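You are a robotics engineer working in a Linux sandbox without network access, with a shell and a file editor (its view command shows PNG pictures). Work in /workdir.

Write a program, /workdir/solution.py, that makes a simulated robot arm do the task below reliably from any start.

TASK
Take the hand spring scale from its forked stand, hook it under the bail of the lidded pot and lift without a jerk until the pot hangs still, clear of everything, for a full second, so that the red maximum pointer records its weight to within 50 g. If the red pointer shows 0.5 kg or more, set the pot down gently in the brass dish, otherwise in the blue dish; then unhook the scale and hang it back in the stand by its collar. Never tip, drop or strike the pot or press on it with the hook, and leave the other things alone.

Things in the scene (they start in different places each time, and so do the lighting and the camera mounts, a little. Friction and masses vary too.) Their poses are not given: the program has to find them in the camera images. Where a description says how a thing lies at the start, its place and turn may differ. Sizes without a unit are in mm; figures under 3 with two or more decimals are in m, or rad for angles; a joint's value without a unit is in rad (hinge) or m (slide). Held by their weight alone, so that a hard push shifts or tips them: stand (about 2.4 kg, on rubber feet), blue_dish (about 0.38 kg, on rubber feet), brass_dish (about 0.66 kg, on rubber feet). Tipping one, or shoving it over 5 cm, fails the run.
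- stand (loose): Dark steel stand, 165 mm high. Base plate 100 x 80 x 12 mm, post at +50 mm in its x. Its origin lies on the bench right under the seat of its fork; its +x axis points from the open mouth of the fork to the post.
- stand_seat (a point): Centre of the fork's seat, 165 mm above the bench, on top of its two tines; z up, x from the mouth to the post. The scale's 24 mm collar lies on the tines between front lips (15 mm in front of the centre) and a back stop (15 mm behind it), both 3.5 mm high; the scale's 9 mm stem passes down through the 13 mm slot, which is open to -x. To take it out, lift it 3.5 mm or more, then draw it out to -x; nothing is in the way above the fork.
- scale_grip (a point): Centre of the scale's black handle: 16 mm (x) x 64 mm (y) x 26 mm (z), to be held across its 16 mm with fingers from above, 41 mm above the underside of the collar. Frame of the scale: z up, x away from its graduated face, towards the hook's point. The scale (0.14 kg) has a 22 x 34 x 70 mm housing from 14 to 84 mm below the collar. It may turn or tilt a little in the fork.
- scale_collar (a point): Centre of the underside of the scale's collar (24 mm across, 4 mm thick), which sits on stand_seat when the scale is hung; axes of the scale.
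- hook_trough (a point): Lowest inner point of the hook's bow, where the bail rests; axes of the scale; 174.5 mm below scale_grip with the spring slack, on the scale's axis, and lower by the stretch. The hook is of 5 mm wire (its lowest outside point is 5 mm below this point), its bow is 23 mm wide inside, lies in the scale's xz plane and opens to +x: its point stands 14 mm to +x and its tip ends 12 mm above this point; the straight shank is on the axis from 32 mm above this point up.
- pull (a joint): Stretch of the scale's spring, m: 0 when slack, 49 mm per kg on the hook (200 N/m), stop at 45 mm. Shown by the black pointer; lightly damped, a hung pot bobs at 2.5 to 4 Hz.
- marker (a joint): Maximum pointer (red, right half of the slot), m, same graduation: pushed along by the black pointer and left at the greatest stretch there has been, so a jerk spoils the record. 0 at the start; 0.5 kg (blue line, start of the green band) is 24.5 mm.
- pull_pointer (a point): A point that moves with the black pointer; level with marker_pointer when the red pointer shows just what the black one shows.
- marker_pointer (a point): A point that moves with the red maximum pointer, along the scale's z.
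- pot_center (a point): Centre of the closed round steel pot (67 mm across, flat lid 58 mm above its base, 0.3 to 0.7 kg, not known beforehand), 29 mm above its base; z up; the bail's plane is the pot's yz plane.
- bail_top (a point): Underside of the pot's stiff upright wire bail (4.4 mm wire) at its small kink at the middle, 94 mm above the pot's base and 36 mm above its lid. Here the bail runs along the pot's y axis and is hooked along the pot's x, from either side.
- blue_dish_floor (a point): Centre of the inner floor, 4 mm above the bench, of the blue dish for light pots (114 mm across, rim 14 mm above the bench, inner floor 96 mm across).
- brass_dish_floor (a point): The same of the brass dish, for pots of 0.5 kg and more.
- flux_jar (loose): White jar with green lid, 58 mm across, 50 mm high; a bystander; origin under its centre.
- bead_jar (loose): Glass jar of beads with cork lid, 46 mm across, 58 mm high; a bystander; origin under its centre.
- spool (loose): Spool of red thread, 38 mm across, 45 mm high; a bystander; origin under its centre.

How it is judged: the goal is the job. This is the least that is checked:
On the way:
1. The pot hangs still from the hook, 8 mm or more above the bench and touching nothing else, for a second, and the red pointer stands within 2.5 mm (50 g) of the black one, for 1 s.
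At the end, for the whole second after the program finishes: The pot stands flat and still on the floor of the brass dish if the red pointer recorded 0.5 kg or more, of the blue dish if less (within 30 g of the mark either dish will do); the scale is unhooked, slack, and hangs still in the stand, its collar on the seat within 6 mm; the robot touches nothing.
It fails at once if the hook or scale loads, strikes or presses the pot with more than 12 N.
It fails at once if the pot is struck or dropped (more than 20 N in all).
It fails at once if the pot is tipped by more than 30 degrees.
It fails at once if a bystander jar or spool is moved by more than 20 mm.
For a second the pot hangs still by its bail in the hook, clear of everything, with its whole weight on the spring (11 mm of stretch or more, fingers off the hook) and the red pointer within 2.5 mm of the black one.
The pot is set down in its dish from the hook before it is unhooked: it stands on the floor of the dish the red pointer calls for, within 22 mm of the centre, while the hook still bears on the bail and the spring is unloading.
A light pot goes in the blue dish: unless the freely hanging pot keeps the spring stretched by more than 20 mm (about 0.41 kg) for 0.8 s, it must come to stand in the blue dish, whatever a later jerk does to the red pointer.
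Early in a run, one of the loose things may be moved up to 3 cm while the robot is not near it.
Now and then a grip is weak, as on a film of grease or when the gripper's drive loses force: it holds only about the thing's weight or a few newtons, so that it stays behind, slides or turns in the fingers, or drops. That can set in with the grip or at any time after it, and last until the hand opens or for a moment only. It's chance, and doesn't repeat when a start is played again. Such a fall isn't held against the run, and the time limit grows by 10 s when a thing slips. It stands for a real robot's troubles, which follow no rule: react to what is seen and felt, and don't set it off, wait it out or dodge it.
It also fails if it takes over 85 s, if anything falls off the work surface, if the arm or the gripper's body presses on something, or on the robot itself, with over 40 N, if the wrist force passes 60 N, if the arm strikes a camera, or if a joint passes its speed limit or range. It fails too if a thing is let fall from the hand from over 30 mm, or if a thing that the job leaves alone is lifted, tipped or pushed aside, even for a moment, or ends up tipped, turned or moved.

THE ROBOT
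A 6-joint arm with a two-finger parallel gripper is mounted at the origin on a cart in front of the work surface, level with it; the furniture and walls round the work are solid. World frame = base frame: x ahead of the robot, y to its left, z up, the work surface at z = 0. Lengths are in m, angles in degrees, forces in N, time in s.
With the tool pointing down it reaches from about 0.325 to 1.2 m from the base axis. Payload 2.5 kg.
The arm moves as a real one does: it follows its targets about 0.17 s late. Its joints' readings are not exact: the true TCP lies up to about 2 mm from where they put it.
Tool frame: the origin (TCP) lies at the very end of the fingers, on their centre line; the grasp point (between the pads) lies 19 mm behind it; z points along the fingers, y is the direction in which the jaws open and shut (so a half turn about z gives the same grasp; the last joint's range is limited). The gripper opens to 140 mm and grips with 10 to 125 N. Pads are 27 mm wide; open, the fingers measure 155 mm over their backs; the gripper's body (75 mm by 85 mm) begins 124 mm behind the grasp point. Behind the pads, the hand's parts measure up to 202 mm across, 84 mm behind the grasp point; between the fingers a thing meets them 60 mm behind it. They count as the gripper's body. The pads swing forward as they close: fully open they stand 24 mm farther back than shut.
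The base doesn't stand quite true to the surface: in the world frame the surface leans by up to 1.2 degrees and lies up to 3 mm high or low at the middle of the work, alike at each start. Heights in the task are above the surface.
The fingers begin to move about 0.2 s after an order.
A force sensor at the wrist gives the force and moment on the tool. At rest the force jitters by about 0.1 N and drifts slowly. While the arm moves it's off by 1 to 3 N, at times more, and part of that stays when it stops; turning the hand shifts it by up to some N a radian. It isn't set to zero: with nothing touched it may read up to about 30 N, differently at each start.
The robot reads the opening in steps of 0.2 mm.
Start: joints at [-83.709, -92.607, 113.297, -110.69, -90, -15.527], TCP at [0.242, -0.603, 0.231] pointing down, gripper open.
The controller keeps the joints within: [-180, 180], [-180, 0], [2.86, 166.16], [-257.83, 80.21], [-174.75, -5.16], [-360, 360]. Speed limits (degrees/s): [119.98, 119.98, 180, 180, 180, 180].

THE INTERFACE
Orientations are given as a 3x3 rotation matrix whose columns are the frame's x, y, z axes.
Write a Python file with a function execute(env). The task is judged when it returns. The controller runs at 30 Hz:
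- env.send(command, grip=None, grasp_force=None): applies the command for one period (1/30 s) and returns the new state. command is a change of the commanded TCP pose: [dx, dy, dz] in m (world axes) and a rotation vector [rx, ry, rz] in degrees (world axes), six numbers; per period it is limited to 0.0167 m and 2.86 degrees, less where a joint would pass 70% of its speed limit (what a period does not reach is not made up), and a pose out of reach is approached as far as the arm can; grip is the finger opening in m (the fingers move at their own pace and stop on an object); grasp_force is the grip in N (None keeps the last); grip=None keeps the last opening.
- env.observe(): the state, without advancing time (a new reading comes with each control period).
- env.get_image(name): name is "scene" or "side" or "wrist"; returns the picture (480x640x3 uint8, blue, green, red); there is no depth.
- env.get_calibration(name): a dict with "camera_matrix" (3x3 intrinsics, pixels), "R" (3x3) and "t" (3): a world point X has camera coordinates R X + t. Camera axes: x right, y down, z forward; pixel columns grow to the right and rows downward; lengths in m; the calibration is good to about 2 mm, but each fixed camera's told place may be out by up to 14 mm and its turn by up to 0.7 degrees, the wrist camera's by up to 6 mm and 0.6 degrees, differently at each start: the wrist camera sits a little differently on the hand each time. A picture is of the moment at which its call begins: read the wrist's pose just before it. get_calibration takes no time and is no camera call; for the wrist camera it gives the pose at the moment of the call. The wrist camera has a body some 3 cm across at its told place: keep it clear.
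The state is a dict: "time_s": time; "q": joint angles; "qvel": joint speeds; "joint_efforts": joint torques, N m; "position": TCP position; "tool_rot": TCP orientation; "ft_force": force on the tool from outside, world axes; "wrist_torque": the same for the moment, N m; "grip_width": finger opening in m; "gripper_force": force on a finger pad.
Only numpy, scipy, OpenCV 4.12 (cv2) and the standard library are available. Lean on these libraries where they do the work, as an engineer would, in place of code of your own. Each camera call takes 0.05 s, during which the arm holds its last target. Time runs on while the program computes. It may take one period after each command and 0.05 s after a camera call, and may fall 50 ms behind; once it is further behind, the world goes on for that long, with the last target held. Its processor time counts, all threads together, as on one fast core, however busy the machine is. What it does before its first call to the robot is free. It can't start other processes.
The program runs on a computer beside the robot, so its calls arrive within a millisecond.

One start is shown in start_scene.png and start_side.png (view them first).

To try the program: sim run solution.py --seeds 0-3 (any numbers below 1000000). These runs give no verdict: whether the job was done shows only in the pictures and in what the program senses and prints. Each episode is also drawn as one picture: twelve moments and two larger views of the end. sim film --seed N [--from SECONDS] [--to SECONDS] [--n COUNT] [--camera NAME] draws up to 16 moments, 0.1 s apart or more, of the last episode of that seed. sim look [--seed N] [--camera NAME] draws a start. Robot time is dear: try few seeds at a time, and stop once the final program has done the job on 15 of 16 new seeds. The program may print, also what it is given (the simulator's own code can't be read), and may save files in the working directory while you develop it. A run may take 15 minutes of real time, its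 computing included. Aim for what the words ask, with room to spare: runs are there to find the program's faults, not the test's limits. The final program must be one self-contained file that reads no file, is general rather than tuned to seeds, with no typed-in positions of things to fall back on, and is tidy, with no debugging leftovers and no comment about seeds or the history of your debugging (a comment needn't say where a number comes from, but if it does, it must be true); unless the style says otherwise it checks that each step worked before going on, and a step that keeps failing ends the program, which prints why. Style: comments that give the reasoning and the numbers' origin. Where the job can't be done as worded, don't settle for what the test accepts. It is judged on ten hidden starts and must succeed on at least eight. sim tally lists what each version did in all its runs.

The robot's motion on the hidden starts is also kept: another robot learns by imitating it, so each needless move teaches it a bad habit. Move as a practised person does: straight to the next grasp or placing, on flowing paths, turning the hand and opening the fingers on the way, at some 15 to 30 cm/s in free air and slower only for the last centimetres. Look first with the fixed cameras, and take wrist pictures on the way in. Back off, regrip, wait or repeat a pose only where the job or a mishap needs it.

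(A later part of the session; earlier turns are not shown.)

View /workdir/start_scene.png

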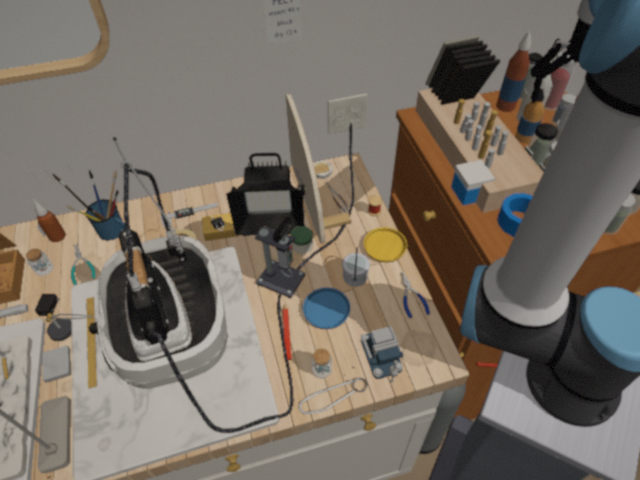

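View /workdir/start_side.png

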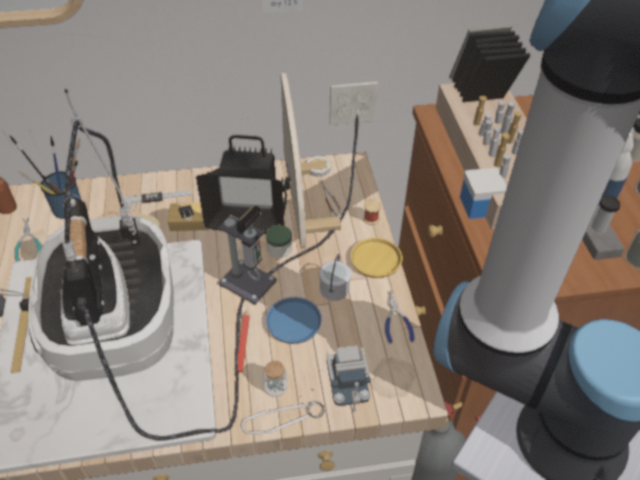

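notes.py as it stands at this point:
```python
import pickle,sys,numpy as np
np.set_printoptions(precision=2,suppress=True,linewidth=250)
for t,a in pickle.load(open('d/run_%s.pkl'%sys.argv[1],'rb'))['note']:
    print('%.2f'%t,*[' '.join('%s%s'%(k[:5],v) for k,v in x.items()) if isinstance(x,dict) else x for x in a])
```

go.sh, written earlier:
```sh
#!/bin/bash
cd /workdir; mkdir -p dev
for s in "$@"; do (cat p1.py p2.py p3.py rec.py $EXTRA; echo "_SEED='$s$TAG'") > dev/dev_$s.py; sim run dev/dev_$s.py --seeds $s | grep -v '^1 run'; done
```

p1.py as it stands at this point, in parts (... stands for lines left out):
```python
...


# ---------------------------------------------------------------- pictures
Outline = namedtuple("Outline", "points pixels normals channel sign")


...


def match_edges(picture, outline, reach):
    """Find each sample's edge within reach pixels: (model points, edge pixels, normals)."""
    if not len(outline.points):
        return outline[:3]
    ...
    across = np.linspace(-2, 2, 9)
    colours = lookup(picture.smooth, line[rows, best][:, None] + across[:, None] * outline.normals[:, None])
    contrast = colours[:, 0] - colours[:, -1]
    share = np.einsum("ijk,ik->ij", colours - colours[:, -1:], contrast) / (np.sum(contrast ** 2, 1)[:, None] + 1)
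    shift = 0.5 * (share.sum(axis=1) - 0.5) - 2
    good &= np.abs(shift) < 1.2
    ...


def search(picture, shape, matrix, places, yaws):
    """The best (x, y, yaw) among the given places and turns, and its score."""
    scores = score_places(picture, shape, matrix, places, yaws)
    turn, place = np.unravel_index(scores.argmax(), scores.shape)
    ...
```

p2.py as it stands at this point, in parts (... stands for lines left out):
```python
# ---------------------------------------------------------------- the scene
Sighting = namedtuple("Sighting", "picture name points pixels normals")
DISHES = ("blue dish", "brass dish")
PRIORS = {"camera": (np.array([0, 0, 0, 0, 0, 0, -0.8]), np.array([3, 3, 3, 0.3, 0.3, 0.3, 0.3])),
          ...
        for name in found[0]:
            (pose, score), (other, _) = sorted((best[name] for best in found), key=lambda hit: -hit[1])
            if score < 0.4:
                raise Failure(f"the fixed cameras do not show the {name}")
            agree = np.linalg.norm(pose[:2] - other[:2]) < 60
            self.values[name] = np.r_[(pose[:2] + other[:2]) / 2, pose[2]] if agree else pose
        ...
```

```bash
cd /workdir; cat >> tri.py <<'E'
print('pointer',R.T@(tri(z(1378,945),z(368,322),z(963,289),z(426,785))-O))
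E
python3 tri.py | tail -1
cat > p1.py <<'E'
"""Weigh the pot with the spring scale, set it in the right dish and hang the scale back.

Lengths are in mm, angles in degrees and forces in N. Poses are in the bench
frame: the world frame turned so that z is square to the work surface.

Things are found by fitting the outlines of simple solid models to the pictures:
roughly with the fixed cameras, then finely with the wrist camera on the way in.
"""
import time
from collections import deque, namedtuple
from concurrent.futures import ThreadPoolExecutor

import cv2
import numpy as np
from scipy.interpolate import BSpline
from scipy.optimize import brentq, least_squares
from scipy.spatial.transform import Rotation

cv2.setNumThreads(1)  # the time of all threads is charged together, so more gain nothing


class Failure(Exception):
    """The job cannot go on; the text says why."""


class Mishap(Exception):
    """A step went wrong in a way that a fresh grip and another try may cure."""


def rotation(rotvec):
    return cv2.Rodrigues(np.radians(np.asarray(rotvec, float)))[0]


def heading(yaw):
    return np.array([np.cos(np.radians(yaw)), np.sin(np.radians(yaw))])


def grid(radius, step):
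    axis = np.arange(-radius, radius + step / 2, step)
    points = np.stack(np.meshgrid(axis, axis), -1).reshape(-1, 2)
    return points[np.hypot(*points.T) <= radius]


# Bench axes in the world. The lean is alike at each start; it was measured by
# triangulating the bench and the things on it in wrist pictures.
LEAN = rotation([-0.3, 0, 0])
# Tool axes in those of the held scale: fingers down, jaws across the handle,
# camera on the side from which the arm arrives. It is its own inverse.
DOWN = np.array([[0.0, -1, 0], [-1, 0, 0], [0, 0, -1]])

# ---------------------------------------------------------------- shapes
# A thing is a list of convex parts. A part's outline shows as a step in one
# picture channel: LIGHT is log brightness, WARM is log(red / blue), which tells
# steel from wood in sun and shadow alike, and DARK mixes the two. The sign is
# that of inside minus outside, or 0 for a part that only hides others.
LIGHT, WARM, DARK = range(3)
Part = namedtuple("Part", "points channel sign top")


def part(points, channel=LIGHT, sign=0):
    return Part(points, channel, sign, points[:, 2].max())


def box(x, y, z):
    return np.array([(a, b, c) for a in x for b in y for c in z], float)


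def ring(radius, z, x=0, y=0, n=48):
    a = np.linspace(0, 2 * np.pi, n, endpoint=False)
    return np.c_[x + radius * np.cos(a), y + radius * np.sin(a), np.full(n, z)]


def ball(radii):
    return np.vstack([ring(np.cos(a), np.sin(a), n=12) for a in np.radians(range(-90, 91, 30))]) * radii


def swept(core, shape):
    return (core[:, None] + shape).reshape(-1, 3)


# Sizes start from the task's and were completed and trimmed by fitting to wrist
# pictures. The scale is modelled as it hangs in the stand.
SEAT_Z = 165
GRIP_Z = SEAT_Z + 41
GRIP_DEPTH = 28  # fingertips below the handle's centre: they stay 9 mm above the collar
BAIL_HALF = np.array([(0, 0, 96.5), (0, 6, 93.5), (0, 17, 89.5), (0, 28, 82.5), (0, 36.3, 69), (0, 36.3, 50)])
DISH = np.r_[ring(51, 2), ring(56.7, 14)]
HANDLE = part(swept(box((-2.5, 2.5), (-24.2, 24.2), (GRIP_Z - 6, GRIP_Z + 6)), ball((5.5, 7.5, 7))), LIGHT, -1)
HOUSING = part(box((-11, 11), (-17, 17), (SEAT_Z - 84, SEAT_Z - 14)))
GREY_FLANK = part(box((-10.5, 10.5), (-17,), (SEAT_Z - 79, SEAT_Z - 19)), LIGHT, 1)
SHAPES = {
    "stand": [part(swept(box((-25, 65), (-35, 35), (4, 12)), ring(5, 0, n=12)), DARK, -1),  # base plate
              *[part(ring(4.2, 15.5, x, y, 12), LIGHT, 1) for x in (-20, 60) for y in (-30, 30)],  # screws
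              part(np.r_[ring(7.5, 16, 50, n=12), ring(7.5, 160, 50, n=12)]),  # post
              part(box((-19, 15), (-19, 19), (160.5, 168.5))),  # tines
              part(box((10, 63.7), (-19.7, 19.7), (160.5, SEAT_Z)), DARK, -1),  # fork plate
              part(ring(10.5, 169.5, 50, n=24), LIGHT, 1)],  # cap of the post
    "scale": [HANDLE, HOUSING],
    "pot": [part(np.r_[ring(30.5, 0), ring(33, 58)], WARM, -1),
            *[part(swept(BAIL_HALF[i:i + 2] * (1, side, 1), ball(2.2)), LIGHT, -1)
              for i in range(5) for side in (1, -1)]],
    "blue dish": [part(DISH, WARM, -1)],
    "brass dish": [part(DISH, WARM, 1)],
    # Between the pads the scale can shift two ways and turn one way, just like a
    # thing on the bench, so it is modelled with the pads' plane as its xy plane.
    "held": [p._replace(points=(p.points - (0, 0, GRIP_Z))[:, [1, 2, 0]]) for p in (HANDLE, GREY_FLANK)],
}
OPEN_PADS = [part(box((-13, 13), (70 * side, 77 * side), (-24, -45)), LIGHT, -1) for side in (1, -1)]


def hand_hulls(opening):
    """Convex covers of the fingers and their links, in the tool frame."""
    y, z = opening / 2, -24 * (opening / 140) ** 2
    pad = box((-15, 15), (y - 1.5, y + 10), (z + 1, z - 70))
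    link = np.r_[box((-15, 15), (y - 1.5, y + 30), (z - 60, z - 85)), box((-15, 15), (10, 60), (-150,))]
    return [hull * (1, side, 1) for hull in (pad, link) for side in (1, -1)]


# ---------------------------------------------------------------- pictures
Outline = namedtuple("Outline", "points pixels normals channel sign")


class Picture:
    """One image, with the told poses of the camera and the tool at that moment."""

    def __init__(self, image, calibration, state):
        self.image = image
        self.K = np.asarray(calibration["camera_matrix"])
        self.R, self.t = calibration["R"] @ LEAN, 1e3 * np.asarray(calibration["t"])
        self.tool = LEAN.T @ state["tool_rot"], 1e3 * LEAN.T @ state["position"]
        self.opening = 1e3 * state["grip_width"]
        self.holding = 8 < self.opening < 20
        self.smooth = self.channels = self.slopes = None

    def prepare(self):
        self.smooth = cv2.GaussianBlur(self.image.astype(np.float32), (0, 0), 0.8)
        blue, green, red = cv2.split(self.smooth + 25)  # the offset keeps noise in black areas small
        light, warm = cv2.log((blue + green + red) / 3), 2 * cv2.log(red / blue)
        self.channels = [light, warm, 0.6 * warm + 0.5 * light]
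        self.slopes = [cv2.merge([cv2.Sobel(c, -1, 1, 0, scale=1 / 8), cv2.Sobel(c, -1, 0, 1, scale=1 / 8)])
                       for c in self.channels]


def lookup(image, pixels):
    """Interpolated values at an (a, b, 2) array of pixels; zero outside the image."""
    return cv2.remap(image, pixels.astype(np.float32), None, cv2.INTER_LINEAR)


def project(matrix, points):
    h = points @ matrix[:, :3].T + matrix[:, 3]
    return h[..., :2] / h[..., 2:]


def trace(shape, matrix, spacing, hidden=None, others=()):
    """Samples of a shape's outline that neither a mask nor other (shape, matrix) pairs hide."""
    cover = np.zeros((480, 640), np.uint8) if hidden is None else hidden.copy()
    parts = [(p, matrix) for p in shape] + [(p._replace(sign=0), m) for other, m in others for p in other]
    rows = []
    for p, m in sorted(parts, key=lambda pair: -pair[0].top):  # all cameras look down
        pixels = project(m, p.points)
        hull = cv2.convexHull(pixels.astype(np.float32), returnPoints=False).ravel()
        if p.sign:
            loop = np.r_[hull, hull[0]]
            sides = np.diff(pixels[loop], axis=0)
            lengths = np.linalg.norm(sides, axis=1) + 1e-9
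            ends = np.cumsum(lengths)
            count = max(int(ends[-1] / spacing), 4)
            along = (np.arange(count) + 0.5) * ends[-1] / count
            i = np.searchsorted(ends, along)
            back = ((ends[i] - along) / lengths[i])[:, None]
            points = p.points[loop[i]] * back + p.points[loop[i + 1]] * (1 - back)
            normals = sides[i, ::-1] * (1, -1) / lengths[i, None]
            at = project(m, points)
            seen = np.all((at > 6) & (at < (633, 473)), axis=1)
            seen &= lookup(cover, np.stack([at, at + 2 * normals])).max(axis=0) == 0
            rows.append(np.c_[points, at, normals, np.tile((p.channel, p.sign), (count, 1))][seen])
        cv2.fillConvexPoly(cover, np.rint(pixels[hull].clip(-2000, 2000)).astype(np.int32), 255)
    table = np.vstack(rows)
    return Outline(table[:, :3], table[:, 3:5], table[:, 5:7], table[:, 7], table[:, 8])


def edge_strength(picture, outline, pixels):
    """Slope of the channel, sign and direction that outline sample i expects, at pixels[i, j]."""
    strength = np.zeros(pixels.shape[:2], np.float32)
    rising = (-outline.sign[:, None] * outline.normals).astype(np.float32)
    for channel, slopes in enumerate(picture.slopes):
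        rows = outline.channel == channel
        if rows.any():
            g = lookup(slopes, pixels[rows])
            nx, ny = rising[rows, :1], rising[rows, 1:]
            strength[rows] = g[..., 0] * nx + g[..., 1] * ny - np.abs(g[..., 0] * ny - g[..., 1] * nx)
    return strength


def match_edges(picture, outline, reach):
    """Find each sample's edge within reach pixels: (model points, edge pixels, normals)."""
    if not len(outline.points):
        return outline[:3]
    steps = np.arange(-reach, reach + 0.1, 0.5)
    line = outline.pixels[:, None] + steps[:, None] * outline.normals[:, None]
    strength = edge_strength(picture, outline, line)
    best = np.argmax(strength * (1 - 0.4 * (steps / reach) ** 2), axis=1)
    rows = np.arange(len(best))
    good = (strength[rows, best] > 0.025) & (best > 0) & (best < len(steps) - 1)
    # Logarithms pull an edge to its dark side, so place it by the raw colours:
    # the share of inside colour summed across the edge is the distance to it.
    across = np.linspace(-2, 2, 9)
    colours = lookup(picture.smooth, line[rows, best][:, None] + across[:, None] * outline.normals[:, None])
    contrast = colours[:, 0] - colours[:, -1]
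    share = np.einsum("ijk,ik->ij", colours - colours[:, -1:], contrast) / (np.sum(contrast ** 2, 1)[:, None] + 1)
    shift = 0.5 * (share.sum(axis=1) - 0.5) - 2
    good &= np.abs(shift) < 1.2
    pixels = line[rows, best] + shift[:, None] * outline.normals
    return outline.points[good], pixels[good], outline.normals[good]


def score_places(picture, shape, matrix, places, yaws, hidden=None):
    """How well a shape's outline shows, 0 to 1, for each turn at each place in the xy plane."""
    middle = places.mean(axis=0)
    moves = ((places - middle) @ matrix[:, :2].T).astype(np.float32)
    scores = np.zeros((len(yaws), len(places)))
    for i, yaw in enumerate(yaws):
        turned = np.c_[matrix[:, :3] @ rotation([0, 0, yaw]), matrix @ [*middle, 0, 1]]
        outline = trace(shape, turned, 5, hidden)
        if len(outline.points) < 12:
            continue
        h = (outline.points @ turned[:, :3].T + turned[:, 3]).astype(np.float32)
        u, v, w = (h[:, k, None] + moves[:, k] for k in range(3))
        shown = np.clip(edge_strength(picture, outline, cv2.merge([u / w, v / w])) / 0.05, 0, 1)
        # Every kind of edge must show, hence a geometric mean over the channels.
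        kinds = [(shown[outline.channel == c].sum(axis=0) + 1) / (np.sum(outline.channel == c) + 2)
                 for c in np.unique(outline.channel)]
        scores[i] = np.prod(kinds, axis=0) ** (1 / len(kinds))
    return scores


def search(picture, shape, matrix, places, yaws, hidden=None):
    """The best (x, y, yaw) among the given places and turns, and its score."""
    scores = score_places(picture, shape, matrix, places, yaws, hidden)
    turn, place = np.unravel_index(scores.argmax(), scores.shape)
    return np.r_[places[place], yaws[turn]], scores.max()


E
cat > p2.py <<'E'
# ---------------------------------------------------------------- the scene
Sighting = namedtuple("Sighting", "picture name points pixels normals")
Fit = namedtuple("Fit", "quality pose sighting")
DISHES = ("blue dish", "brass dish")
# Expected values and spreads. "camera" is the error of the wrist camera's told
# place, turn and focal length (per cent); "bench" is the height of the surface.
# The two expected values that are not zero were measured together with the lean.
PRIORS = {"camera": (np.array([0, 0, 0, 0, 0, 0, -0.8]), np.array([3, 3, 3, 0.3, 0.3, 0.3, 0.2])),
          "bench": (np.array([-3.0]), np.array([2.0]))}
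POINTER_Z = 132  # height of the red pointer at zero in the hung scale, triangulated


class Scene:
    """The best knowledge so far: (x, y, yaw) of each thing, and the entries of PRIORS."""

    def __init__(self):
        self.values = {name: mean for name, (mean, _) in PRIORS.items()}
        self.sightings = []
        self.in_view = set()  # what the latest picture showed
        self.pot_floor = 0  # height of the pot's base above the bench

    def __getitem__(self, name):
        return self.values[name]

    def matrix(self, picture, axes, origin, values):
        """Projection of a frame's points into a wrist picture."""
        error = values["camera"]
        K = picture.K.copy()
        K[:2, :2] *= 1 + error[6] / 100
        offset = picture.R @ origin + picture.t - error[:3]
        return K @ rotation(-error[3:6]) @ np.column_stack([picture.R @ axes, offset])

    def view(self, picture, name, values):
        """Projection of a thing's model into a wrist picture."""
        if name == "hand":
            return self.matrix(picture, *picture.tool, values)
        x, y, yaw = values[name]
        axes = rotation([0, 0, yaw])
        if name == "held":
            pads = (picture.tool[0] @ DOWN)[:, [1, 2, 0]]
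            return self.matrix(picture, pads @ axes, picture.tool[1] + pads @ [x, y + GRIP_DEPTH, 0], values)
        return self.matrix(picture, axes, [x, y, values["bench"][0] + self.pot_floor * (name == "pot")], values)

    def misfit(self, s, values):
        return np.einsum("ij,ij->i", project(self.view(s.picture, s.name, values), s.points) - s.pixels, s.normals)

    def adjust(self, values, names, sightings, tolerance=0.6):
        """Values with the named entries fitted to the sightings."""
        start = np.concatenate([values[name] for name in names])
        cuts = np.cumsum([len(values[name]) for name in names])[:-1]

        def unpack(change):
            return {**values, **dict(zip(names, np.split(start + change, cuts)))}

        def residuals(change):
            trial = unpack(change)
            misfit = np.concatenate([self.misfit(s, trial) for s in sightings]) / tolerance
            # A Cauchy loss on the edges alone, halved because neighbouring samples err together.
            rows = [0.5 * np.sign(misfit) * np.sqrt(np.log1p(misfit ** 2))]
            for name in names:
                mean, spread = PRIORS.get(name, (values[name], (20, 20, 0.01 if name in DISHES else 20)))
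                rows.append((trial[name] - mean) / spread)
            return np.concatenate(rows)

        return unpack(least_squares(residuals, np.zeros(len(start)), x_scale=10, ftol=2e-3, max_nfev=8).x)

    def hand_mask(self, picture):
        mask = np.zeros((480, 640), np.uint8)
        matrix = self.view(picture, "hand", self.values)
        for hull in hand_hulls(picture.opening):
            cv2.fillConvexPoly(mask, cv2.convexHull(project(matrix, hull).astype(np.int32)), 255)
        return mask

    def survey(self, pictures):
        """Rough poses of the dishes and the stand from the two fixed cameras."""
        found = []
        for picture in pictures:
            picture.prepare()
            bench = picture.K @ np.c_[picture.R, picture.t]
            in_reach = (760, 0) + grid(460, 5)
            best = {name: search(picture, SHAPES[name], bench, in_reach, [0]) for name in DISHES}
            places = np.mean([best[name][0][:2] for name in DISHES], axis=0) + grid(300, 4)
            on_plate = project(bench, np.c_[places, np.full(len(places), 12)])
            light = lookup(picture.channels[LIGHT], on_plate[None])[0]
            best["stand"] = search(picture, SHAPES["stand"] + SHAPES["scale"], bench,
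                                   places[light < np.percentile(light, 75) - 0.2], np.arange(-180, 180, 10))
            found.append(best)
        for name in found[0]:
            (pose, score), (other, _) = sorted((best[name] for best in found), key=lambda hit: -hit[1])
            if score < 0.4:
                raise Failure(f"the fixed cameras do not show the {name}")
            agree = np.linalg.norm(pose[:2] - other[:2]) < 60  # each may be some 30 mm out
            self.values[name] = np.r_[(pose[:2] + other[:2]) / 2, pose[2]] if agree else pose
        self.values["scale"] = self["stand"]
        note("survey", self.values)

    def sight_pads(self, picture):
        """The open fingertips, which show how the camera sits on the hand."""
        values = self.values
        for reach in (22, 6, 2.5):
            outline = trace(OPEN_PADS, self.view(picture, "hand", values), 3)
            seen = Sighting(picture, "hand", *match_edges(picture, outline, reach))
            values = self.adjust(values, ["camera"], [seen], reach / 4)
        return seen, values

    def fit(self, picture, name, values, hidden):
        """Refine one pose in one picture; the quality is the share of the outline found."""
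        around = {"held" if picture.holding else "scale", "stand"} - {name}
        others = [(SHAPES[n], self.view(picture, n, values)) for n in around if name != "held"]
        for reach in (5, 2.5):
            outline = trace(SHAPES[name], self.view(picture, name, values), 2 if name == "held" else 3.5,
                            hidden, others)
            seen = Sighting(picture, name, *match_edges(picture, outline, reach))
            if len(seen.points) < 30:
                return Fit(0, None, None)
            values = self.adjust(values, [name], [seen], reach / 4)
        return Fit(np.sum(np.abs(self.misfit(seen, values)) < 0.9) / len(outline.points), values[name], seen)

    def find(self, picture, name, values, hidden):
        """Search wherever the thing may be, allowing for its having been moved by 30 mm."""
        plane = self.view(picture, name, {**values, name: np.zeros(3)})
        shape = SHAPES[name]
        if name == "held":
            slides = box(np.arange(-8, 8.1, 0.5), np.arange(-36, 12, 0.75), [0])[:, :2]
            return search(picture, shape, plane, slides, np.arange(-10, 10.1, 0.5), hidden)[0]
        if name in DISHES:
            places, yaws = values[name][:2] + grid(60, 3), [0]
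        elif name == "scale":
            places, yaws = values["stand"][:2] + grid(5, 1), values["stand"][2] + np.arange(-24, 25, 3)
        elif name == "stand":
            shape = shape if picture.holding else shape + SHAPES["scale"]
            places, yaws = values[name][:2] + grid(60, 2.5), values[name][2] + np.arange(-15, 16, 5)
        else:  # the pot: its round body first, on free bench near the dishes, then its bail
            places = np.mean([values[n][:2] for n in DISHES], axis=0) + grid(180, 2.5)
            for other, room in zip((*DISHES, "stand"), (85, 85, 60)):
                places = places[np.linalg.norm(places - values[other][:2], axis=1) > room]
            if picture.holding and name in values:
                places = values[name][:2] + grid(45, 2.5)
            body = score_places(picture, shape[:1], plane, places, [0])[0]
            rough = search(picture, shape, plane, places[np.argsort(body)[-150:]], np.arange(-90, 90, 15))[0]
            places, yaws = rough[:2] + grid(6, 1.5), np.arange(-90, 90, 7.5)
        return search(picture, shape, plane, places, yaws)[0]

    def update(self, picture, names, calibrate=False):
        """Locate the named things in a wrist picture.

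        With calibrate, all such pictures so far are fitted together, which also
        gives the camera's errors and the bench's height.
        """
        picture.prepare()
        sightings, in_view = list(self.sightings), set()
        if calibrate and picture.opening > 139.5:
            seen, first_guess = self.sight_pads(picture)
            self.values = self.values if sightings else first_guess
            sightings.append(seen)
        values, hidden = dict(self.values), self.hand_mask(picture)
        for name in names:
            fit = self.fit(picture, name, values, hidden) if name in values else Fit(0, None, None)
            if fit.quality < 0.7:
                afresh = self.fit(picture, name, {**values, name: self.find(picture, name, values, hidden)}, hidden)
                fit = afresh if afresh.quality > fit.quality + 0.06 else fit
            note("fit", name, round(fit.quality, 2), fit.pose)
            if fit.quality < (0.4 if name == "held" else 0.55):
                continue
            if calibrate:
                if name in values and np.abs(fit.pose - values[name]).max() > 5:  # it has been moved
                    sightings = [s for s in sightings if s.name != name]
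                sightings.append(fit.sighting)
            if name == "stand" and np.linalg.norm(fit.pose[:2] - values["scale"][:2]) > 5:
                values["scale"] = fit.pose
                sightings = [s for s in sightings if s.name != "scale"]
            values[name] = fit.pose
            in_view.add(name)
        if calibrate and sightings:
            values = self.adjust(values, [*PRIORS, *sorted({s.name for s in sightings} - {"hand"})], sightings)
            note("scene", picture.tool[1], values)
        self.values, self.sightings, self.in_view = values, sightings, in_view

    def pointer_row(self, picture):
        """Picture row of the red pointer's near end, which stands proud of the scale's face."""
        corners = project(self.view(picture, "held", self.values),
                          box((-17, 0), (POINTER_Z - GRIP_Z - 45, POINTER_Z - GRIP_Z), (-11, -15)))
        (left, top), (right, bottom) = np.floor(corners.min(0)).astype(int), np.ceil(corners.max(0)).astype(int)
        patch = picture.image[top:bottom, left:right + 1].astype(float)
        redness = patch[..., 2] - patch[..., 1]
        column = redness[:, np.sort(redness, axis=0)[-8:].sum(axis=0).argmax()]
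        first = np.argmax(column > 0.5 * np.sort(column)[-8])
        if not 4 <= first < len(column) - 5:
            return None
        before, red = column[first - 4:first - 2].mean(), column[first + 2:first + 5].mean()
        if red - before < 20:
            return None
        return top + first + 1.5 - np.sum(column[first - 2:first + 2] - before) / (red - before)

    def pointer_travel(self, zero, loaded):
        """Travel of the red pointer between two (picture, held pose) pairs, or None if it does not show."""
        def row(sight, y, travel):
            matrix = self.view(sight[0], "held", {**self.values, "held": sight[1]})
            return project(matrix, np.array([y, POINTER_Z - GRIP_Z - travel, -13]))[1]

        start, end = self.pointer_row(zero[0]), self.pointer_row(loaded[0])
        if start is None or end is None:
            return None
        y = brentq(lambda y: row(zero, y, 0) - start, -60, 60)
        note("pointer", start, end, y)
        travels = np.arange(50.0, -6, -1)
        return np.interp(end, [row(loaded, y, travel) for travel in travels], travels)


# ---------------------------------------------------------------- the arm
PERIOD = 1 / 30
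GRIP_FORCE = 80


def tool_axes(pose):
    return rotation([0, 0, pose[3]]) @ rotation([pose[4], 0, 0]) @ DOWN


def curve_weights(count):
    """Weights, by progress from 0 to 1, of the control points of a curve that rounds their corners."""
    degree = min(count - 1, 2)
    knots = np.r_[np.zeros(degree), np.linspace(0, 1, count + 1 - degree), np.ones(degree)]
    return BSpline(knots, np.eye(count), degree)


class Arm:
    """Smooth motion through TCP poses (x, y, z, yaw, tilt about the jaws' axis)."""

    SMOOTHING = np.hanning(12)[1:-1] / np.hanning(12).sum()  # blends one move into the next over 1/3 s
    TURN_RATE = 75  # degrees/s, under the controller's 86

    def __init__(self, env):
        self.env = env
        self.state = env.observe()
        self.sent = LEAN.T @ self.state["tool_rot"], self.pose[:3]
        self.targets = deque([self.pose] * len(self.SMOOTHING), len(self.SMOOTHING))
        self.speed = 0
        self.opening = 140
        self.worker = ThreadPoolExecutor(1)
        self.job = None

    @property
    def pose(self):
        axes = LEAN.T @ self.state["tool_rot"] @ DOWN
        angles = np.degrees([np.arctan2(axes[1, 0], axes[0, 0]), np.arctan2(axes[2, 1], axes[2, 2])])
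        return np.r_[1e3 * LEAN.T @ self.state["position"], angles]

    @property
    def wrench(self):
        return np.r_[self.state["ft_force"], self.state["wrist_torque"]]

    def picture(self, camera="wrist"):
        state, calibration = self.env.observe(), self.env.get_calibration(camera)
        return Picture(self.env.get_image(camera), calibration, state)

    def think(self, function, *args):
        """Compute in the background, so that the arm need not stop for it."""
        self.job = self.worker.submit(function, *args)

    def finish_thinking(self):
        while self.job:
            self.step()

    def step(self, target=None):
        """One control period, of which a background job gets three quarters."""
        if self.job:
            until = time.process_time() + 0.75 * PERIOD
            while not self.job.done() and time.process_time() < until:
                time.sleep(0.001)
            if self.job.done():
                job, self.job = self.job, None
                job.result()
        self.targets.append(self.targets[-1] if target is None else target)
        pose = self.SMOOTHING @ np.array(self.targets)
        axes, position = self.sent
        shift = pose[:3] - position
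        turn = Rotation.from_matrix(tool_axes(pose) @ axes.T).as_rotvec(degrees=True)
        shift *= 14 / max(14, np.linalg.norm(shift))  # within the limits, so that nothing is lost
        turn *= 2.8 / max(2.8, np.linalg.norm(turn))
        self.sent = rotation(turn) @ axes, position + shift
        self.state = self.env.send(np.r_[LEAN @ shift / 1e3, LEAN @ turn], self.opening / 1e3, GRIP_FORCE)

    def glide(self, route, speed, end_speed=20, acceleration=500):
        """Follow a curve, yielding the distance left after each period.

        route() gives the control points and is asked again and again, so the
        curve bends towards whatever new pictures reveal.
        """
        start, points = self.targets[-1], np.array(route(), float)
        marks = np.linspace(0, 1, 200)
        curve = curve_weights(len(points) + 1)
        strides = np.diff(curve(marks), axis=0)
        progress = 0
        while progress < 1:
            points += 0.3 * (np.array(route()) - points)
            controls = np.vstack([start, points])
            steps = strides @ controls
            lengths = np.maximum(np.linalg.norm(steps[:, :3], axis=1),
                                 np.linalg.norm(steps[:, 3:], axis=1) * speed / self.TURN_RATE)
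            along = np.r_[0, np.cumsum(lengths + 1e-9)]
            here = np.interp(progress, marks, along)
            braking = np.sqrt(end_speed ** 2 + 2 * acceleration * (along[-1] - here))
            self.speed = min(speed, braking, self.speed + acceleration * PERIOD)
            progress = np.interp(here + self.speed * PERIOD, along, marks)
            self.step(curve(progress) @ controls)
            yield along[-1] - here
        self.speed = min(self.speed, end_speed)

    def arrive(self, within):
        """Let the lagging arm catch up with its target, yielding after each period."""
        self.speed = 0
        for _ in range(45):
            if np.abs(self.pose - self.targets[-1]).max() < within:
                return
            self.step()
            yield 0

    def stop(self, pose=None):
        """Drop the rest of a move and hold the present pose, or the given one."""
        self.targets.extend([self.pose if pose is None else pose] * len(self.targets))
        self.speed = 0

    def wait(self, seconds):
        """Stand still; returns the wrench of each period."""
        wrenches = []
        for _ in range(round(seconds / PERIOD)):
            self.step()
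            wrenches.append(self.wrench)
        return np.array(wrenches)


E
cat > p3.py <<'E'
# ---------------------------------------------------------------- the job
# Heights of the scale are given as its rise above where it hangs in the stand.
TROUGH_Z = GRIP_Z - 174.5
OVER_LIPS = 6.2  # midway between clearing the lips (3.5) and the housing meeting the fork (about 9)
TOUCH = 94 - TROUGH_Z  # the trough meets the bail of a pot on the bench
UNDER = TOUCH - 19  # the hook's tip passes 7 mm below the bail, its bow 12 mm above the lid
HOVER = 60  # open fingertips 19 mm above the handle
STAND_OFF = 36  # from the bail's plane: the hook's point is 17 mm short of the wire
CLEARANCE = 21  # of the hanging pot above the bench: 7 mm over a dish's rim
DISH_FLOOR = 4
SPRING = 0.2  # N/mm
MM_PER_KG = 49
LIFT_SPEED = 13  # at lift-off the pointer overshoots by speed / (2 pi 2.5 Hz), under 1 mm
READY_OPENING = 46
TRIES = 4


class Job:
    def __init__(self, env):
        self.arm, self.scene = Arm(env), Scene()
        self.latest = None  # the latest wrist picture
        self.looked_at = -np.inf
        self.gripped = None  # the scale's place in the fingers as they closed
        self.seat = None  # (x, y, yaw) at which the scale hangs
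        self.hooked = None  # (x, y, yaw) of the hook while it is inside the bail
        self.zero = None  # the red pointer as seen before any load
        self.record = None  # its reading, kg
        self.delivered = False

    # ------------------------------------------------------------ helpers
    def slip(self):
        """Shift along the handle, shift upwards and tilt of the scale since it was gripped."""
        return np.zeros(3) if self.gripped is None else self.scene["held"] - self.gripped

    def slipped(self):
        return np.any(np.abs(self.slip()) > (1.5, 1.5, 0.8))

    def at(self, place, rise, back=0, yaw=None):
        """TCP pose that puts the scale upright at a rise, a distance back from a place (x, y, yaw)."""
        sideways, up, tilt = self.slip() if self.slipped() else np.zeros(3)
        yaw = place[2] if yaw is None else yaw
        grip = np.r_[place[:2] - back * heading(place[2]), self.scene["bench"] + GRIP_Z + rise]
        in_hand = rotation([0, 0, yaw]) @ rotation([-tilt, 0, 0]) @ [0, sideways, GRIP_DEPTH + up]
        return np.r_[grip - in_hand, yaw, -tilt]

    def rise(self, pose):
        return pose[2] - self.at(self.seat, 0)[2]

    def glance(self, *names, calibrate=False, every=0.3):
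        """Take a wrist picture in passing, if the last is worked off and old enough."""
        if not self.arm.job and self.arm.state["time_s"] >= self.looked_at + every:
            self.looked_at, self.latest = self.arm.state["time_s"], self.arm.picture()
            self.arm.think(self.scene.update, self.latest, names, calibrate)

    def look(self, *names, calibrate=False):
        """Take a wrist picture and wait for the result: were all the named things found?"""
        self.arm.finish_thinking()
        self.glance(*names, calibrate=calibrate, every=0)
        self.arm.finish_thinking()
        return self.scene.in_view >= set(names)

    def check_hold(self):
        if self.gripped is not None and self.arm.state["grip_width"] < 0.008:
            raise Failure("the scale has dropped out of the fingers")

    def check_slip(self):
        self.check_hold()
        if self.slipped():
            self.arm.stop()
            raise Mishap("the scale slipped in the fingers")

    def follow(self, motion):
        for _ in motion:
            self.check_hold()

    def feel_along(self, motion, moment, trouble):
        """A slow move that stops at a sideways touch. The moment shows one far better than the force."""
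        free, poses = self.arm.wrench, deque([self.arm.pose], 4)
        for _ in motion:
            self.check_hold()
            change = self.arm.wrench - free
            if np.linalg.norm(change[3:]) > moment or np.linalg.norm(change[:3]) > 6:
                self.arm.stop(poses[0])
                raise Mishap(trouble)
            poses.append(self.arm.pose)

    def bail(self):
        """The pot's place, headed for the side of the bail that needs less turning."""
        x, y, yaw = self.scene["pot"]
        return np.array([x, y, self.facing + (yaw - self.facing + 90) % 180 - 90])

    def mouth(self):
        """How far to draw the scale out: 30 mm frees the housing, and more is taken if the pot leaves room."""
        for back in range(42, 33, -1):
            if np.linalg.norm(self.seat[:2] - back * heading(self.seat[2]) - self.scene["pot"][:2]) > 60:
                return back
        return 33

    def plan_arc(self, first, last):
        """Height and swing of the lowest arc that keeps the scale clear of the pot and the fork.

        first(height, swing) and last(height, swing) give the control points at the arc's two ends.
        """
        bail = np.vstack([np.linspace(a, b, 4) for a, b in zip(BAIL_HALF, BAIL_HALF[1:])])
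        pot = np.vstack([bail, bail * (1, -1, 1), ring(31, 58), ring(16, 58)])
        fork = box(np.linspace(-19, 64, 12), (-20, 0, 20), (170,))
        obstacles = np.vstack([points @ rotation([0, 0, pose[2]]).T + (*pose[:2], 0)
                               for points, pose in ((pot + (0, 0, self.scene.pot_floor), self.scene["pot"]),
                                                    (fork, self.seat))])
        # Room from the axis: bow 17 + wire 2 + 10 to spare, and the housing's corner 20 + 3.
        room = np.r_[np.full(len(pot), 29), np.full(len(fork), 23)]

        def cost(option):
            controls = np.array([self.arm.targets[-1], *first(*option), *last(*option)])
            path = curve_weights(len(controls))(np.linspace(0, 1, 30)) @ controls
            bow = np.c_[path[:, :2], self.rise(path.T) + TROUGH_Z + 11.5]
            gaps = bow[:, None] - obstacles
            gaps[..., 2] = gaps[..., 2].clip(0)  # the rest of the scale is above the bow
            lack = (room - np.linalg.norm(gaps, axis=2)).max(axis=1).clip(0)
            return 3 * np.sum(lack ** 2) + np.linalg.norm(np.diff(bow, axis=0), axis=1).sum()

        # Even the lowest arc lifts the hook over the bystanders, which are up to 58 mm high.
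        return min(((height, swing) for height in (55, 75, 95, 115) for swing in (4, 25, 50)), key=cost)

    # ------------------------------------------------------------ steps
    def approach(self):
        """Swing over to the stand, measuring everything from above on the way."""
        arm, scene, start = self.arm, self.scene, self.arm.pose

        def route():
            hover = self.at(scene["scale"], HOVER)
            up, down = start + 0.1 * (hover - start), hover + 0.03 * (start - hover)
            up[2], down[2], down[3] = 340, 325, hover[3]  # high enough to have the whole work in view
            return [up, (up + 3 * down) / 4, down, hover]

        for left in arm.glide(route, 280, 50, 220):
            if left < 270:
                self.glance(*DISHES, "stand", "scale", "pot", calibrate=True, every=0.25)
            if left < 50:
                arm.opening = READY_OPENING

    def grip_scale(self):
        """Come down astride the handle, close, and lift the collar over the lips."""
        arm, scene = self.arm, self.scene
        if not (scene.in_view >= {"stand", "scale"}
                or any(self.look("stand", "scale", calibrate=True) for _ in range(3))):
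            raise Failure("the wrist camera does not find the scale in its stand")
        self.follow(arm.glide(lambda: [self.at(scene["scale"], 0)], 110))
        arm.finish_thinking()
        self.follow(arm.arrive(3))  # the rest is made up before the fingers start
        self.seat, self.facing = np.r_[scene["scale"][:2], scene["stand"][2]], scene["scale"][2]
        arm.opening = 0
        arm.wait(0.45)
        scene.values["held"] = np.zeros(3)
        if not (self.look("held") and self.latest.holding):
            raise Mishap("the fingers did not close on the handle")
        self.gripped = scene["held"]
        self.follow(arm.glide(lambda: [self.at(self.seat, OVER_LIPS, 0, self.facing)], 40))
        self.follow(arm.arrive(1))
        self.look("held")
        self.check_slip()

    def hook_pot(self):
        """Draw the scale out, swing it round to the bail and slide the hook under."""
        arm, scene = self.arm, self.scene
        if "pot" not in scene.values and not self.look("pot"):
            raise Mishap("the wrist camera does not find the pot")
        mouth, yaw = self.mouth(), self.facing
        self.facing = self.bail()[2]
        self.feel_along(arm.glide(lambda: [self.at(self.seat, OVER_LIPS, mouth, yaw)], 80, 40), 0.9,
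                        "the scale caught in the fork")
        if mouth < 40:
            self.follow(arm.arrive(2))

        def first(height, swing):
            return [self.at(self.seat, height, mouth + swing - 4, yaw)]

        def last(height, _):
            return [self.at(self.bail(), height, STAND_OFF + 12), self.at(self.bail(), UNDER, STAND_OFF)]

        arc = self.plan_arc(first, last)
        note("arc", arc, mouth)
        for _ in arm.glide(lambda: first(*arc) + last(*arc), 200):
            self.glance("held", "pot", every=0.45)
            self.check_slip()
        self.follow(arm.arrive(5))
        if not (self.look("held", "pot") or self.look("held", "pot")):
            raise Mishap("the bail does not show in front of the hook")
        self.check_slip()
        self.hooked = self.bail()
        before = self.at(self.hooked, UNDER, STAND_OFF)
        if np.abs(before - arm.targets[-1]).max() > 4:
            self.follow(arm.glide(lambda: [before], 60))
        self.feel_along(arm.glide(lambda: [self.at(self.hooked, UNDER, 2)], 60), 0.3, "the hook bumped the pot")
        self.follow(arm.arrive(3))

    def lift_pot(self):
        """Stretch the spring until the pot hangs clear.

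        Returns the force with an empty hook and the rise at which the force stopped growing.
        """
        arm, floor = self.arm, self.scene.pot_floor
        self.glance("held", every=0)
        self.zero = self.zero or (self.latest, self.gripped)
        note("lift")
        samples = []
        # Quick up to 8 mm of stretch; even the lightest pot stays put until 14.7.
        for _ in arm.glide(lambda: [self.at(self.hooked, floor + TOUCH - 10), self.at(self.hooked, floor + TOUCH + 8)],
                           30, LIFT_SPEED):
            samples.append((self.rise(arm.pose) - floor - TOUCH, arm.wrench[2]))
            self.check_slip()
        empty = np.mean([force for travel, force in samples if travel < -3])
        while True:
            travel, force = np.mean(samples[-8:], axis=0)
            stretch = (empty - force) / SPRING
            if travel - stretch > 4:  # either the pot is off the bench, or the scale is sliding
                self.glance("held", every=0.6)
            self.check_slip()
            if stretch > 43 or (travel > 20 and stretch < 10):
                raise Mishap("the load on the hook is not that of the pot")
            if self.rise(arm.targets[-1]) >= TOUCH + stretch + CLEARANCE:
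                break
            arm.step(arm.targets[-1] + (0, 0, LIFT_SPEED * PERIOD, 0, 0))
            samples.append((self.rise(arm.pose) - floor - TOUCH, arm.wrench[2]))
        self.follow(arm.arrive(0.3))
        travels, forces = np.transpose(samples)
        knees = np.arange(5, 45, 0.1)
        return empty, knees[np.std(forces + SPRING * np.clip(travels, 0, knees[:, None]), axis=1).argmin()]

    def weigh_pot(self):
        """Lift the pot, let it hang still for well over a second and take the reading."""
        arm = self.arm
        empty, knee = self.lift_pot()
        wrenches = arm.wait(1.3)
        for _ in range(15):
            spread = wrenches[-39:].std(axis=0)
            note("spread", spread * 100)
            if spread[2] < 0.16 and spread[3:5].max() < 0.02:  # little more than the sensor's jitter
                break
            wrenches = np.r_[wrenches, arm.wait(0.3)]
        else:
            raise Mishap("the pot does not come to rest")
        self.look("held", *DISHES)
        self.check_slip()
        felt = (empty - wrenches[-30:, 2].mean()) / SPRING
        if felt < 11:
            raise Mishap("the pot is not on the hook")
        if self.record is None:
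            # The pointer moves only 0.4 pixel per mm, so the stretch as felt and as travelled back it up.
            seen = self.scene.pointer_travel(self.zero, (self.latest, self.gripped))
            note("reading", seen, felt, knee)
            self.record = np.median([mm for mm in (seen, felt, knee) if mm is not None]) / MM_PER_KG
            print(f"The pot weighs {self.record:.2f} kg.")
            if seen is not None and seen > max(felt, knee) + 2.5:
                print(f"The red pointer seems to have overshot, to {seen / MM_PER_KG:.2f} kg.")
        return wrenches[-30:, 2].mean()

    def deliver_pot(self, loaded):
        """Carry the pot to its dish and stand it there."""
        arm, scene = self.arm, self.scene
        dish = "brass dish" if self.record >= 0.5 else "blue dish"
        rise = self.rise(arm.targets[-1])

        def centre():
            return np.r_[scene[dish][:2], self.hooked[2]]

        note("carry")
        # Speeding up and slowing down each last one swing of the pot (0.55 s), which leaves it still.
        forces = deque([loaded] * 6, 6)
        for _ in arm.glide(lambda: [self.at(centre(), rise)], 150, 5, 150 / 0.55):
            forces.append(arm.wrench[2])
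            if abs(np.mean(forces) - loaded) > 1.5:
                self.glance("held")
            self.check_slip()
        self.follow(arm.arrive(6))
        self.look("held", dish)
        self.check_slip()
        if np.linalg.norm(centre()[:2] - arm.targets[-1][:2]) > 5:
            self.follow(arm.glide(lambda: [self.at(centre(), rise)], 50, 5, 50 / 0.55))
        self.set_down()
        if arm.wait(0.1)[:, 2].mean() < loaded + 1.5:
            raise Failure("the pot's weight did not come off the hook")
        self.unhook()
        if "pot" in scene.in_view and np.linalg.norm(scene["pot"][:2] - scene[dish][:2]) > 18:
            raise Mishap("the pot is not on the floor of its dish")
        self.delivered = True

    def set_down(self):
        """Lower the pot where it is, and the hook on until its tip is below the bail."""
        arm, scene = self.arm, self.scene
        note("lower")
        self.hooked = self.hooked + np.r_[(arm.targets[-1] - self.at(self.hooked, 0))[:2], 0]
        in_dish = any(np.linalg.norm(self.hooked[:2] - scene[dish][:2]) < 22 for dish in DISHES)
        scene.pot_floor = DISH_FLOOR * in_dish
        scene.values["pot"] = self.hooked
        self.follow(arm.glide(lambda: [self.at(self.hooked, scene.pot_floor + TOUCH + 8)], 25, 25))
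        for left in arm.glide(lambda: [self.at(self.hooked, scene.pot_floor + UNDER, 2)], 45):
            if left < 18:
                self.glance("held", every=0.5)
            self.check_hold()
        self.follow(arm.arrive(5))

    def unhook(self):
        arm, scene = self.arm, self.scene
        arm.finish_thinking()
        try:
            self.feel_along(arm.glide(lambda: [self.at(self.hooked, scene.pot_floor + UNDER, STAND_OFF)], 70, 40),
                            0.35, "the hook does not come free of the bail")
        except Mishap as mishap:
            raise Failure(str(mishap)) from mishap
        self.hooked = None
        self.look("held", "pot")

    def return_scale(self):
        """Swing back to the fork's mouth and slide the stem in."""
        arm = self.arm
        mouth, start = self.mouth(), arm.targets[-1]

        def first(height, _):
            return [np.r_[start[:2] - 10 * heading(start[3]), self.at(self.seat, height)[2], start[3:]]]

        def last(height, swing):
            return [self.at(self.seat, height, mouth + swing), self.at(self.seat, OVER_LIPS, mouth)]

        arc = self.plan_arc(first, last)
        note("arc", arc, mouth)
        for left in arm.glide(lambda: first(*arc) + last(*arc), 200):
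            if left < 90:
                self.glance("held", every=0.6)
            self.check_hold()
        for nudge in (0, 2, -2):
            self.follow(arm.arrive(3))
            if self.look("held", "stand") and np.abs(self.scene["stand"] - self.seat).max() > 3:
                self.seat = self.scene["stand"]
            note("insert", self.seat)
            height = OVER_LIPS + nudge
            try:
                self.feel_along(arm.glide(lambda: [self.at(self.seat, height, back) for back in (mouth, 30, 0)], 55),
                                0.9, "the scale does not go into the fork")
                self.follow(arm.arrive(2.5))
                return
            except Mishap as mishap:
                print(f"Trying again: {mishap}.")
                self.follow(arm.glide(lambda: [self.at(self.seat, height, mouth)], 60))
        raise Failure("the scale does not go into the fork")

    def release_scale(self):
        """Lower the collar until the fork takes the scale's 1.4 N, then let go."""
        arm = self.arm
        if self.gripped is not None:
            hanging = arm.wait(0.1)[:, 2].mean()
            for rise in (0, -0.7, -1.4):
                self.follow(arm.glide(lambda: [self.at(self.seat, rise)], 25))
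                self.follow(arm.arrive(0.2))
                borne = arm.wait(0.1)[:, 2].mean() - hanging
                note("borne", borne)
                if borne > 0.7:
                    break
        self.gripped = None
        arm.opening = READY_OPENING
        arm.wait(0.35)
        self.scene.values["scale"] = self.seat

    def withdraw(self):
        """Lift the open hand off the handle and see that the scale hangs on its seat."""
        self.follow(self.arm.glide(lambda: [self.at(self.seat, HOVER)], 160))
        self.follow(self.arm.arrive(5))
        if not any(self.look("stand", "scale") for _ in range(3)):
            raise Failure("the scale does not show in its stand")
        if np.linalg.norm(self.scene["scale"][:2] - self.scene["stand"][:2]) > 5:
            raise Failure("the collar is not on its seat")

    def run(self):
        arm = self.arm
        self.scene.survey([arm.picture("side"), arm.picture("scene")])
        self.approach()
        for _ in range(TRIES):
            try:
                self.grip_scale()
                self.hook_pot()
                self.deliver_pot(self.weigh_pot())
            except Mishap as mishap:
                trouble = str(mishap)
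                print(f"Taking a fresh grip: {trouble}.")
                note("mishap", trouble, self.slip())
                if self.hooked is not None:
                    if self.rise(arm.pose) > self.scene.pot_floor + UNDER + 3:
                        self.set_down()
                    self.unhook()
            if np.linalg.norm((arm.targets[-1] - self.at(self.seat, 0))[:2]) > 4:
                self.return_scale()
            self.release_scale()
            self.withdraw()
            if self.delivered:
                return
        raise Failure(f"{TRIES} tries failed; in the last {trouble}")


def execute(env):
    job = Job(env)
    try:
        job.run()
        print("Done: the pot is in its dish and the scale hangs in the stand.")
    except Failure as failure:
        job.arm.stop()
        job.arm.wait(0.3)
        print(f"Stopped: {failure}.")
    finally:
        job.arm.worker.shutdown()
E
./go.sh 1 2 3; python3 notes.py 1
```

```text
pointer [-11.8 -11.  138.4]
seed 1: ran (30.54 s, 1.06 s of it while the program computed)
  peaks (forces smoothed over 0.04 s; joint_speed as a share of its limit): {'wrist_N': 6.96, 'joint_speed': 0.39}
  printed:
    The pot weighs 0.56 kg.
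    Done: the pot is in its dish and the scale hangs in the stand.
seed 1 drawn, picture: /workdir/pics/film_20_1.png
seed 2: ran (14.76 s, 0.86 s of it while the program computed)
  peaks (forces smoothed over 0.04 s; joint_speed as a share of its limit): {'wrist_N': 6.72, 'joint_speed': 0.26}
  printed:
    Taking a fresh grip: the scale slipped in the fingers.
    Trying again: the scale does not go into the fork.
    Trying again: the scale does not go into the fork.
    Trying again: the scale does not go into the fork.
    Stopped: the scale does not go into the fork.
seed 2 drawn, picture: /workdir/pics/film_21_2.png
seed 3: ran (17.1 s, 0.88 s of it while the program computed)
  peaks (forces smoothed over 0.04 s; joint_speed as a share of its limit): {'wrist_N': 5.48, 'joint_speed': 0.55}
  printed:
    Taking a fresh grip: the scale slipped in the fingers.
    Trying again: the scale does not go into the fork.
    Trying again: the scale does not go into the fork.
    Trying again: the scale does not go into the fork.
    Stopped: the scale does not go into the fork.
seed 3 drawn, picture: /workdir/pics/film_22_3.png
0.00 survey camer[ 0.   0.   0.   0.   0.   0.  -0.8] bench[-3.] blue [ 535.  -137.5    0. ] brass[540. 125.   0.] stand[643.5   61.75 -10.  ] scale[643.5   61.75 -10.  ]
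3.58 fit blue dish 1.0 [ 536.94 -138.05    0.  ]
3.58 fit brass dish 0 None
3.58 fit stand 0.9 [646.58  60.12 -13.58]
3.58 fit scale 0 None
3.66 fit pot 0.81 [541.73  -8.04  21.05]
3.69 scene [ 491.66 -191.37  331.07] camer[ 4.95 -2.8   1.64 -0.04  0.19  0.26 -0.82] bench[-3.82] blue [ 536.91 -137.26    0.  ] brass[540. 125.   0.] stand[646.82  61.37 -13.58] scale[643.5   61.75 -10.  ] pot[541.75  -6.93  21.09]
3.83 fit blue dish 1.0 [ 537.02 -137.24    0.  ]
3.83 fit brass dish 0.72 [542.41 126.19  -0.  ]
3.83 fit stand 0.93 [646.77  61.11 -13.58]
3.83 fit scale 0 None
3.83 fit pot 0.78 [541.75  -7.04  21.08]
3.91 scene [ 521.87 -140.87  329.81] camer[ 4.89 -2.85  1.62 -0.05  0.2   0.26 -0.83] bench[-4.09] blue [ 536.92 -137.12    0.  ] brass[542.37 126.57  -0.  ] stand[646.82  61.46 -13.59] scale[643.5   61.75 -10.  ] pot[541.73  -6.77  21.09]
4.08 fit blue dish 1.0 [ 537.06 -137.12    0.  ]
4.08 fit brass dish 0.76 [542.13 125.99  -0.  ]
4.08 fit stand 0.85 [646.97  61.06 -13.43]
4.08 fit scale 0.76 [647.02  60.76 -16.78]
4.08 fit pot 0.84 [541.86  -7.35  21.  ]
4.16 scene [550.82 -92.84 328.57] camer[ 5.25 -2.42  1.66  0.07  0.11  0.28 -0.87] bench[-3.65] blue [ 537.43 -137.93    0.  ] brass[542.8  124.95  -0.  ] stand[647.3   60.31 -13.5 ] scale[647.11  60.09 -16.77] pot[542.23  -7.96  20.98]
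4.33 fit blue dish 1.0 [ 537.51 -137.91    0.  ]
4.33 fit brass dish 0.95 [542.85 124.33  -0.  ]
4.33 fit stand 0.9 [647.19  59.88 -13.4 ]
4.33 fit scale 0.75 [647.07  60.16 -16.52]
4.44 fit pot 0.62 [542.16  -8.76  20.77]
4.47 scene [579.52 -45.27 327.05] camer[ 5.17 -2.15  1.7   0.14  0.13  0.28 -0.93] bench[-3.28] blue [ 537.28 -138.42    0.  ] brass[542.61 123.91  -0.  ] stand[646.98  59.57 -13.46] scale[646.87  59.7  -16.6 ] pot[542.08  -8.73  20.98]
4.60 fit blue dish 1.0 [ 537.41 -138.53    0.  ]
4.60 fit brass dish 0.98 [542.48 123.84  -0.  ]
4.60 fit stand 0.92 [646.87  59.29 -13.43]
4.60 fit scale 0.57 [646.91  59.35 -16.59]
4.60 fit pot 0.74 [542.13  -9.71  21.03]
4.72 scene [607.5   -1.04 319.19] camer[ 5.04 -2.05  1.8   0.17  0.17  0.28 -0.99] bench[-2.92] blue [ 537.11 -138.64    0.  ] brass[542.35 123.6   -0.  ] stand[646.69  59.24 -13.46] scale[646.71  59.37 -16.58] pot[541.9   -9.17  20.97]
4.87 fit blue dish 1.0 [ 537.17 -139.03    0.  ]
4.87 fit brass dish 0.99 [542.26 123.4   -0.  ]
4.87 fit stand 0.9 [646.59  59.02 -13.46]
4.87 fit scale 0.77 [646.65  59.11 -16.7 ]
4.98 fit pot 0.7 [533.29 -28.35  21.28]
5.02 scene [624.31  23.77 304.09] camer[ 5.06 -2.03  1.87  0.17  0.16  0.28 -1.02] bench[-2.83] blue [ 537.11 -138.71    0.  ] brass[542.33 123.51   0.  ] stand[646.66  59.15 -13.48] scale[646.67  59.23 -16.62] pot[533.27 -28.36  21.27]
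5.14 fit blue dish 0.95 [ 537.48 -139.31    0.  ]
5.14 fit brass dish 0.99 [542.45 123.4    0.  ]
5.14 fit stand 0.89 [646.58  58.84 -13.42]
5.14 fit scale 0.7 [646.71  58.97 -16.7 ]
5.26 fit pot 0.64 [533.35 -28.33  20.95]
5.29 scene [635.97  42.04 281.05] camer[ 5.02 -1.96  2.    0.19  0.18  0.29 -1.09] bench[-2.49] blue [ 537.01 -138.94    0.  ] brass[542.28 123.29   0.  ] stand[646.52  58.89 -13.48] scale[646.58  58.97 -16.67] pot[533.23 -28.44  21.11]
5.42 fit blue dish 0 None
5.42 fit brass dish 0.99 [542.53 123.21   0.  ]
5.42 fit stand 0.89 [646.42  58.71 -13.52]
5.42 fit scale 0.66 [646.65  58.67 -16.68]
5.54 fit pot 0.69 [533.19 -28.27  21.06]
5.67 scene [642.01  51.84 260.2 ] camer[ 5.03 -1.94  2.    0.2   0.17  0.3  -1.09] bench[-2.45] blue [ 537.   -138.96    0.  ] brass[542.35 123.23   0.  ] stand[646.48  58.82 -13.48] scale[646.59  58.84 -16.69] pot[533.19 -28.38  21.08] held[0. 0. 0.]
7.01 fit held 0.78 [-0.53 -0.78  0.2 ]
7.66 fit held 0.8 [-0.45 -1.07  0.23]
8.34 arc (75, 25) 42
8.38 fit held 0.75 [-0.42 -1.16  0.25]
8.38 fit pot 0.73 [533.31 -28.06  20.81]
8.91 fit held 0.61 [-0.48 -1.    0.4 ]
8.94 fit pot 0.68 [533.22 -27.92  20.88]
9.38 fit held 0.61 [-0.5  -0.88  0.56]
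9.38 fit pot 0.8 [532.9  -28.06  20.99]
9.82 fit held 0.68 [-0.41 -1.05  0.28]
9.82 fit pot 0.72 [533.03 -28.02  20.51]
10.24 fit held 0.62 [-0.41 -1.04  0.26]
10.24 fit pot 0.8 [533.16 -28.16  21.03]
11.21 lift
11.29 fit held 0.69 [-0.42 -0.96  0.34]
14.44 fit held 0.69 [-0.4  -1.13  0.37]
15.06 fit held 0.7 [-0.37 -1.16  0.38]
18.26 spread [5.01 4.23 5.99 0.53 0.45 0.44]
18.26 fit held 0.71 [-0.39 -1.09  0.38]
18.26 fit blue dish 1.0 [ 537.53 -139.      0.  ]
18.26 fit brass dish 0 None
18.34 pointer 241.15721649484536 230.74701195219123 -10.336349485270857
18.34 reading 28.98944296071277 27.36951274807702 27.099999999999923
18.34 carry
20.09 fit held 0.67 [-0.4  -1.06  0.37]
20.09 fit brass dish 0.96 [542.77 123.52   0.  ]
20.12 lower
21.89 fit held 0.64 [-0.41 -1.01  0.36]
23.26 fit held 0.6 [-0.41 -1.1   0.38]
23.26 fit pot 0.78 [541.6  122.63  21.06]
23.29 arc (75, 25) 42
23.91 fit held 0.65 [-0.39 -1.02  0.27]
24.71 fit held 0.74 [-0.5  -0.97  0.47]
24.71 fit stand 0.88 [645.89  58.6  -13.47]
24.79 insert [646.59  58.84 -13.48]
27.89 borne 5.787733001133191
29.12 fit stand 0.87 [646.23  58.59 -13.48]
29.12 fit scale 0.6 [646.54  58.65 -13.51]
```

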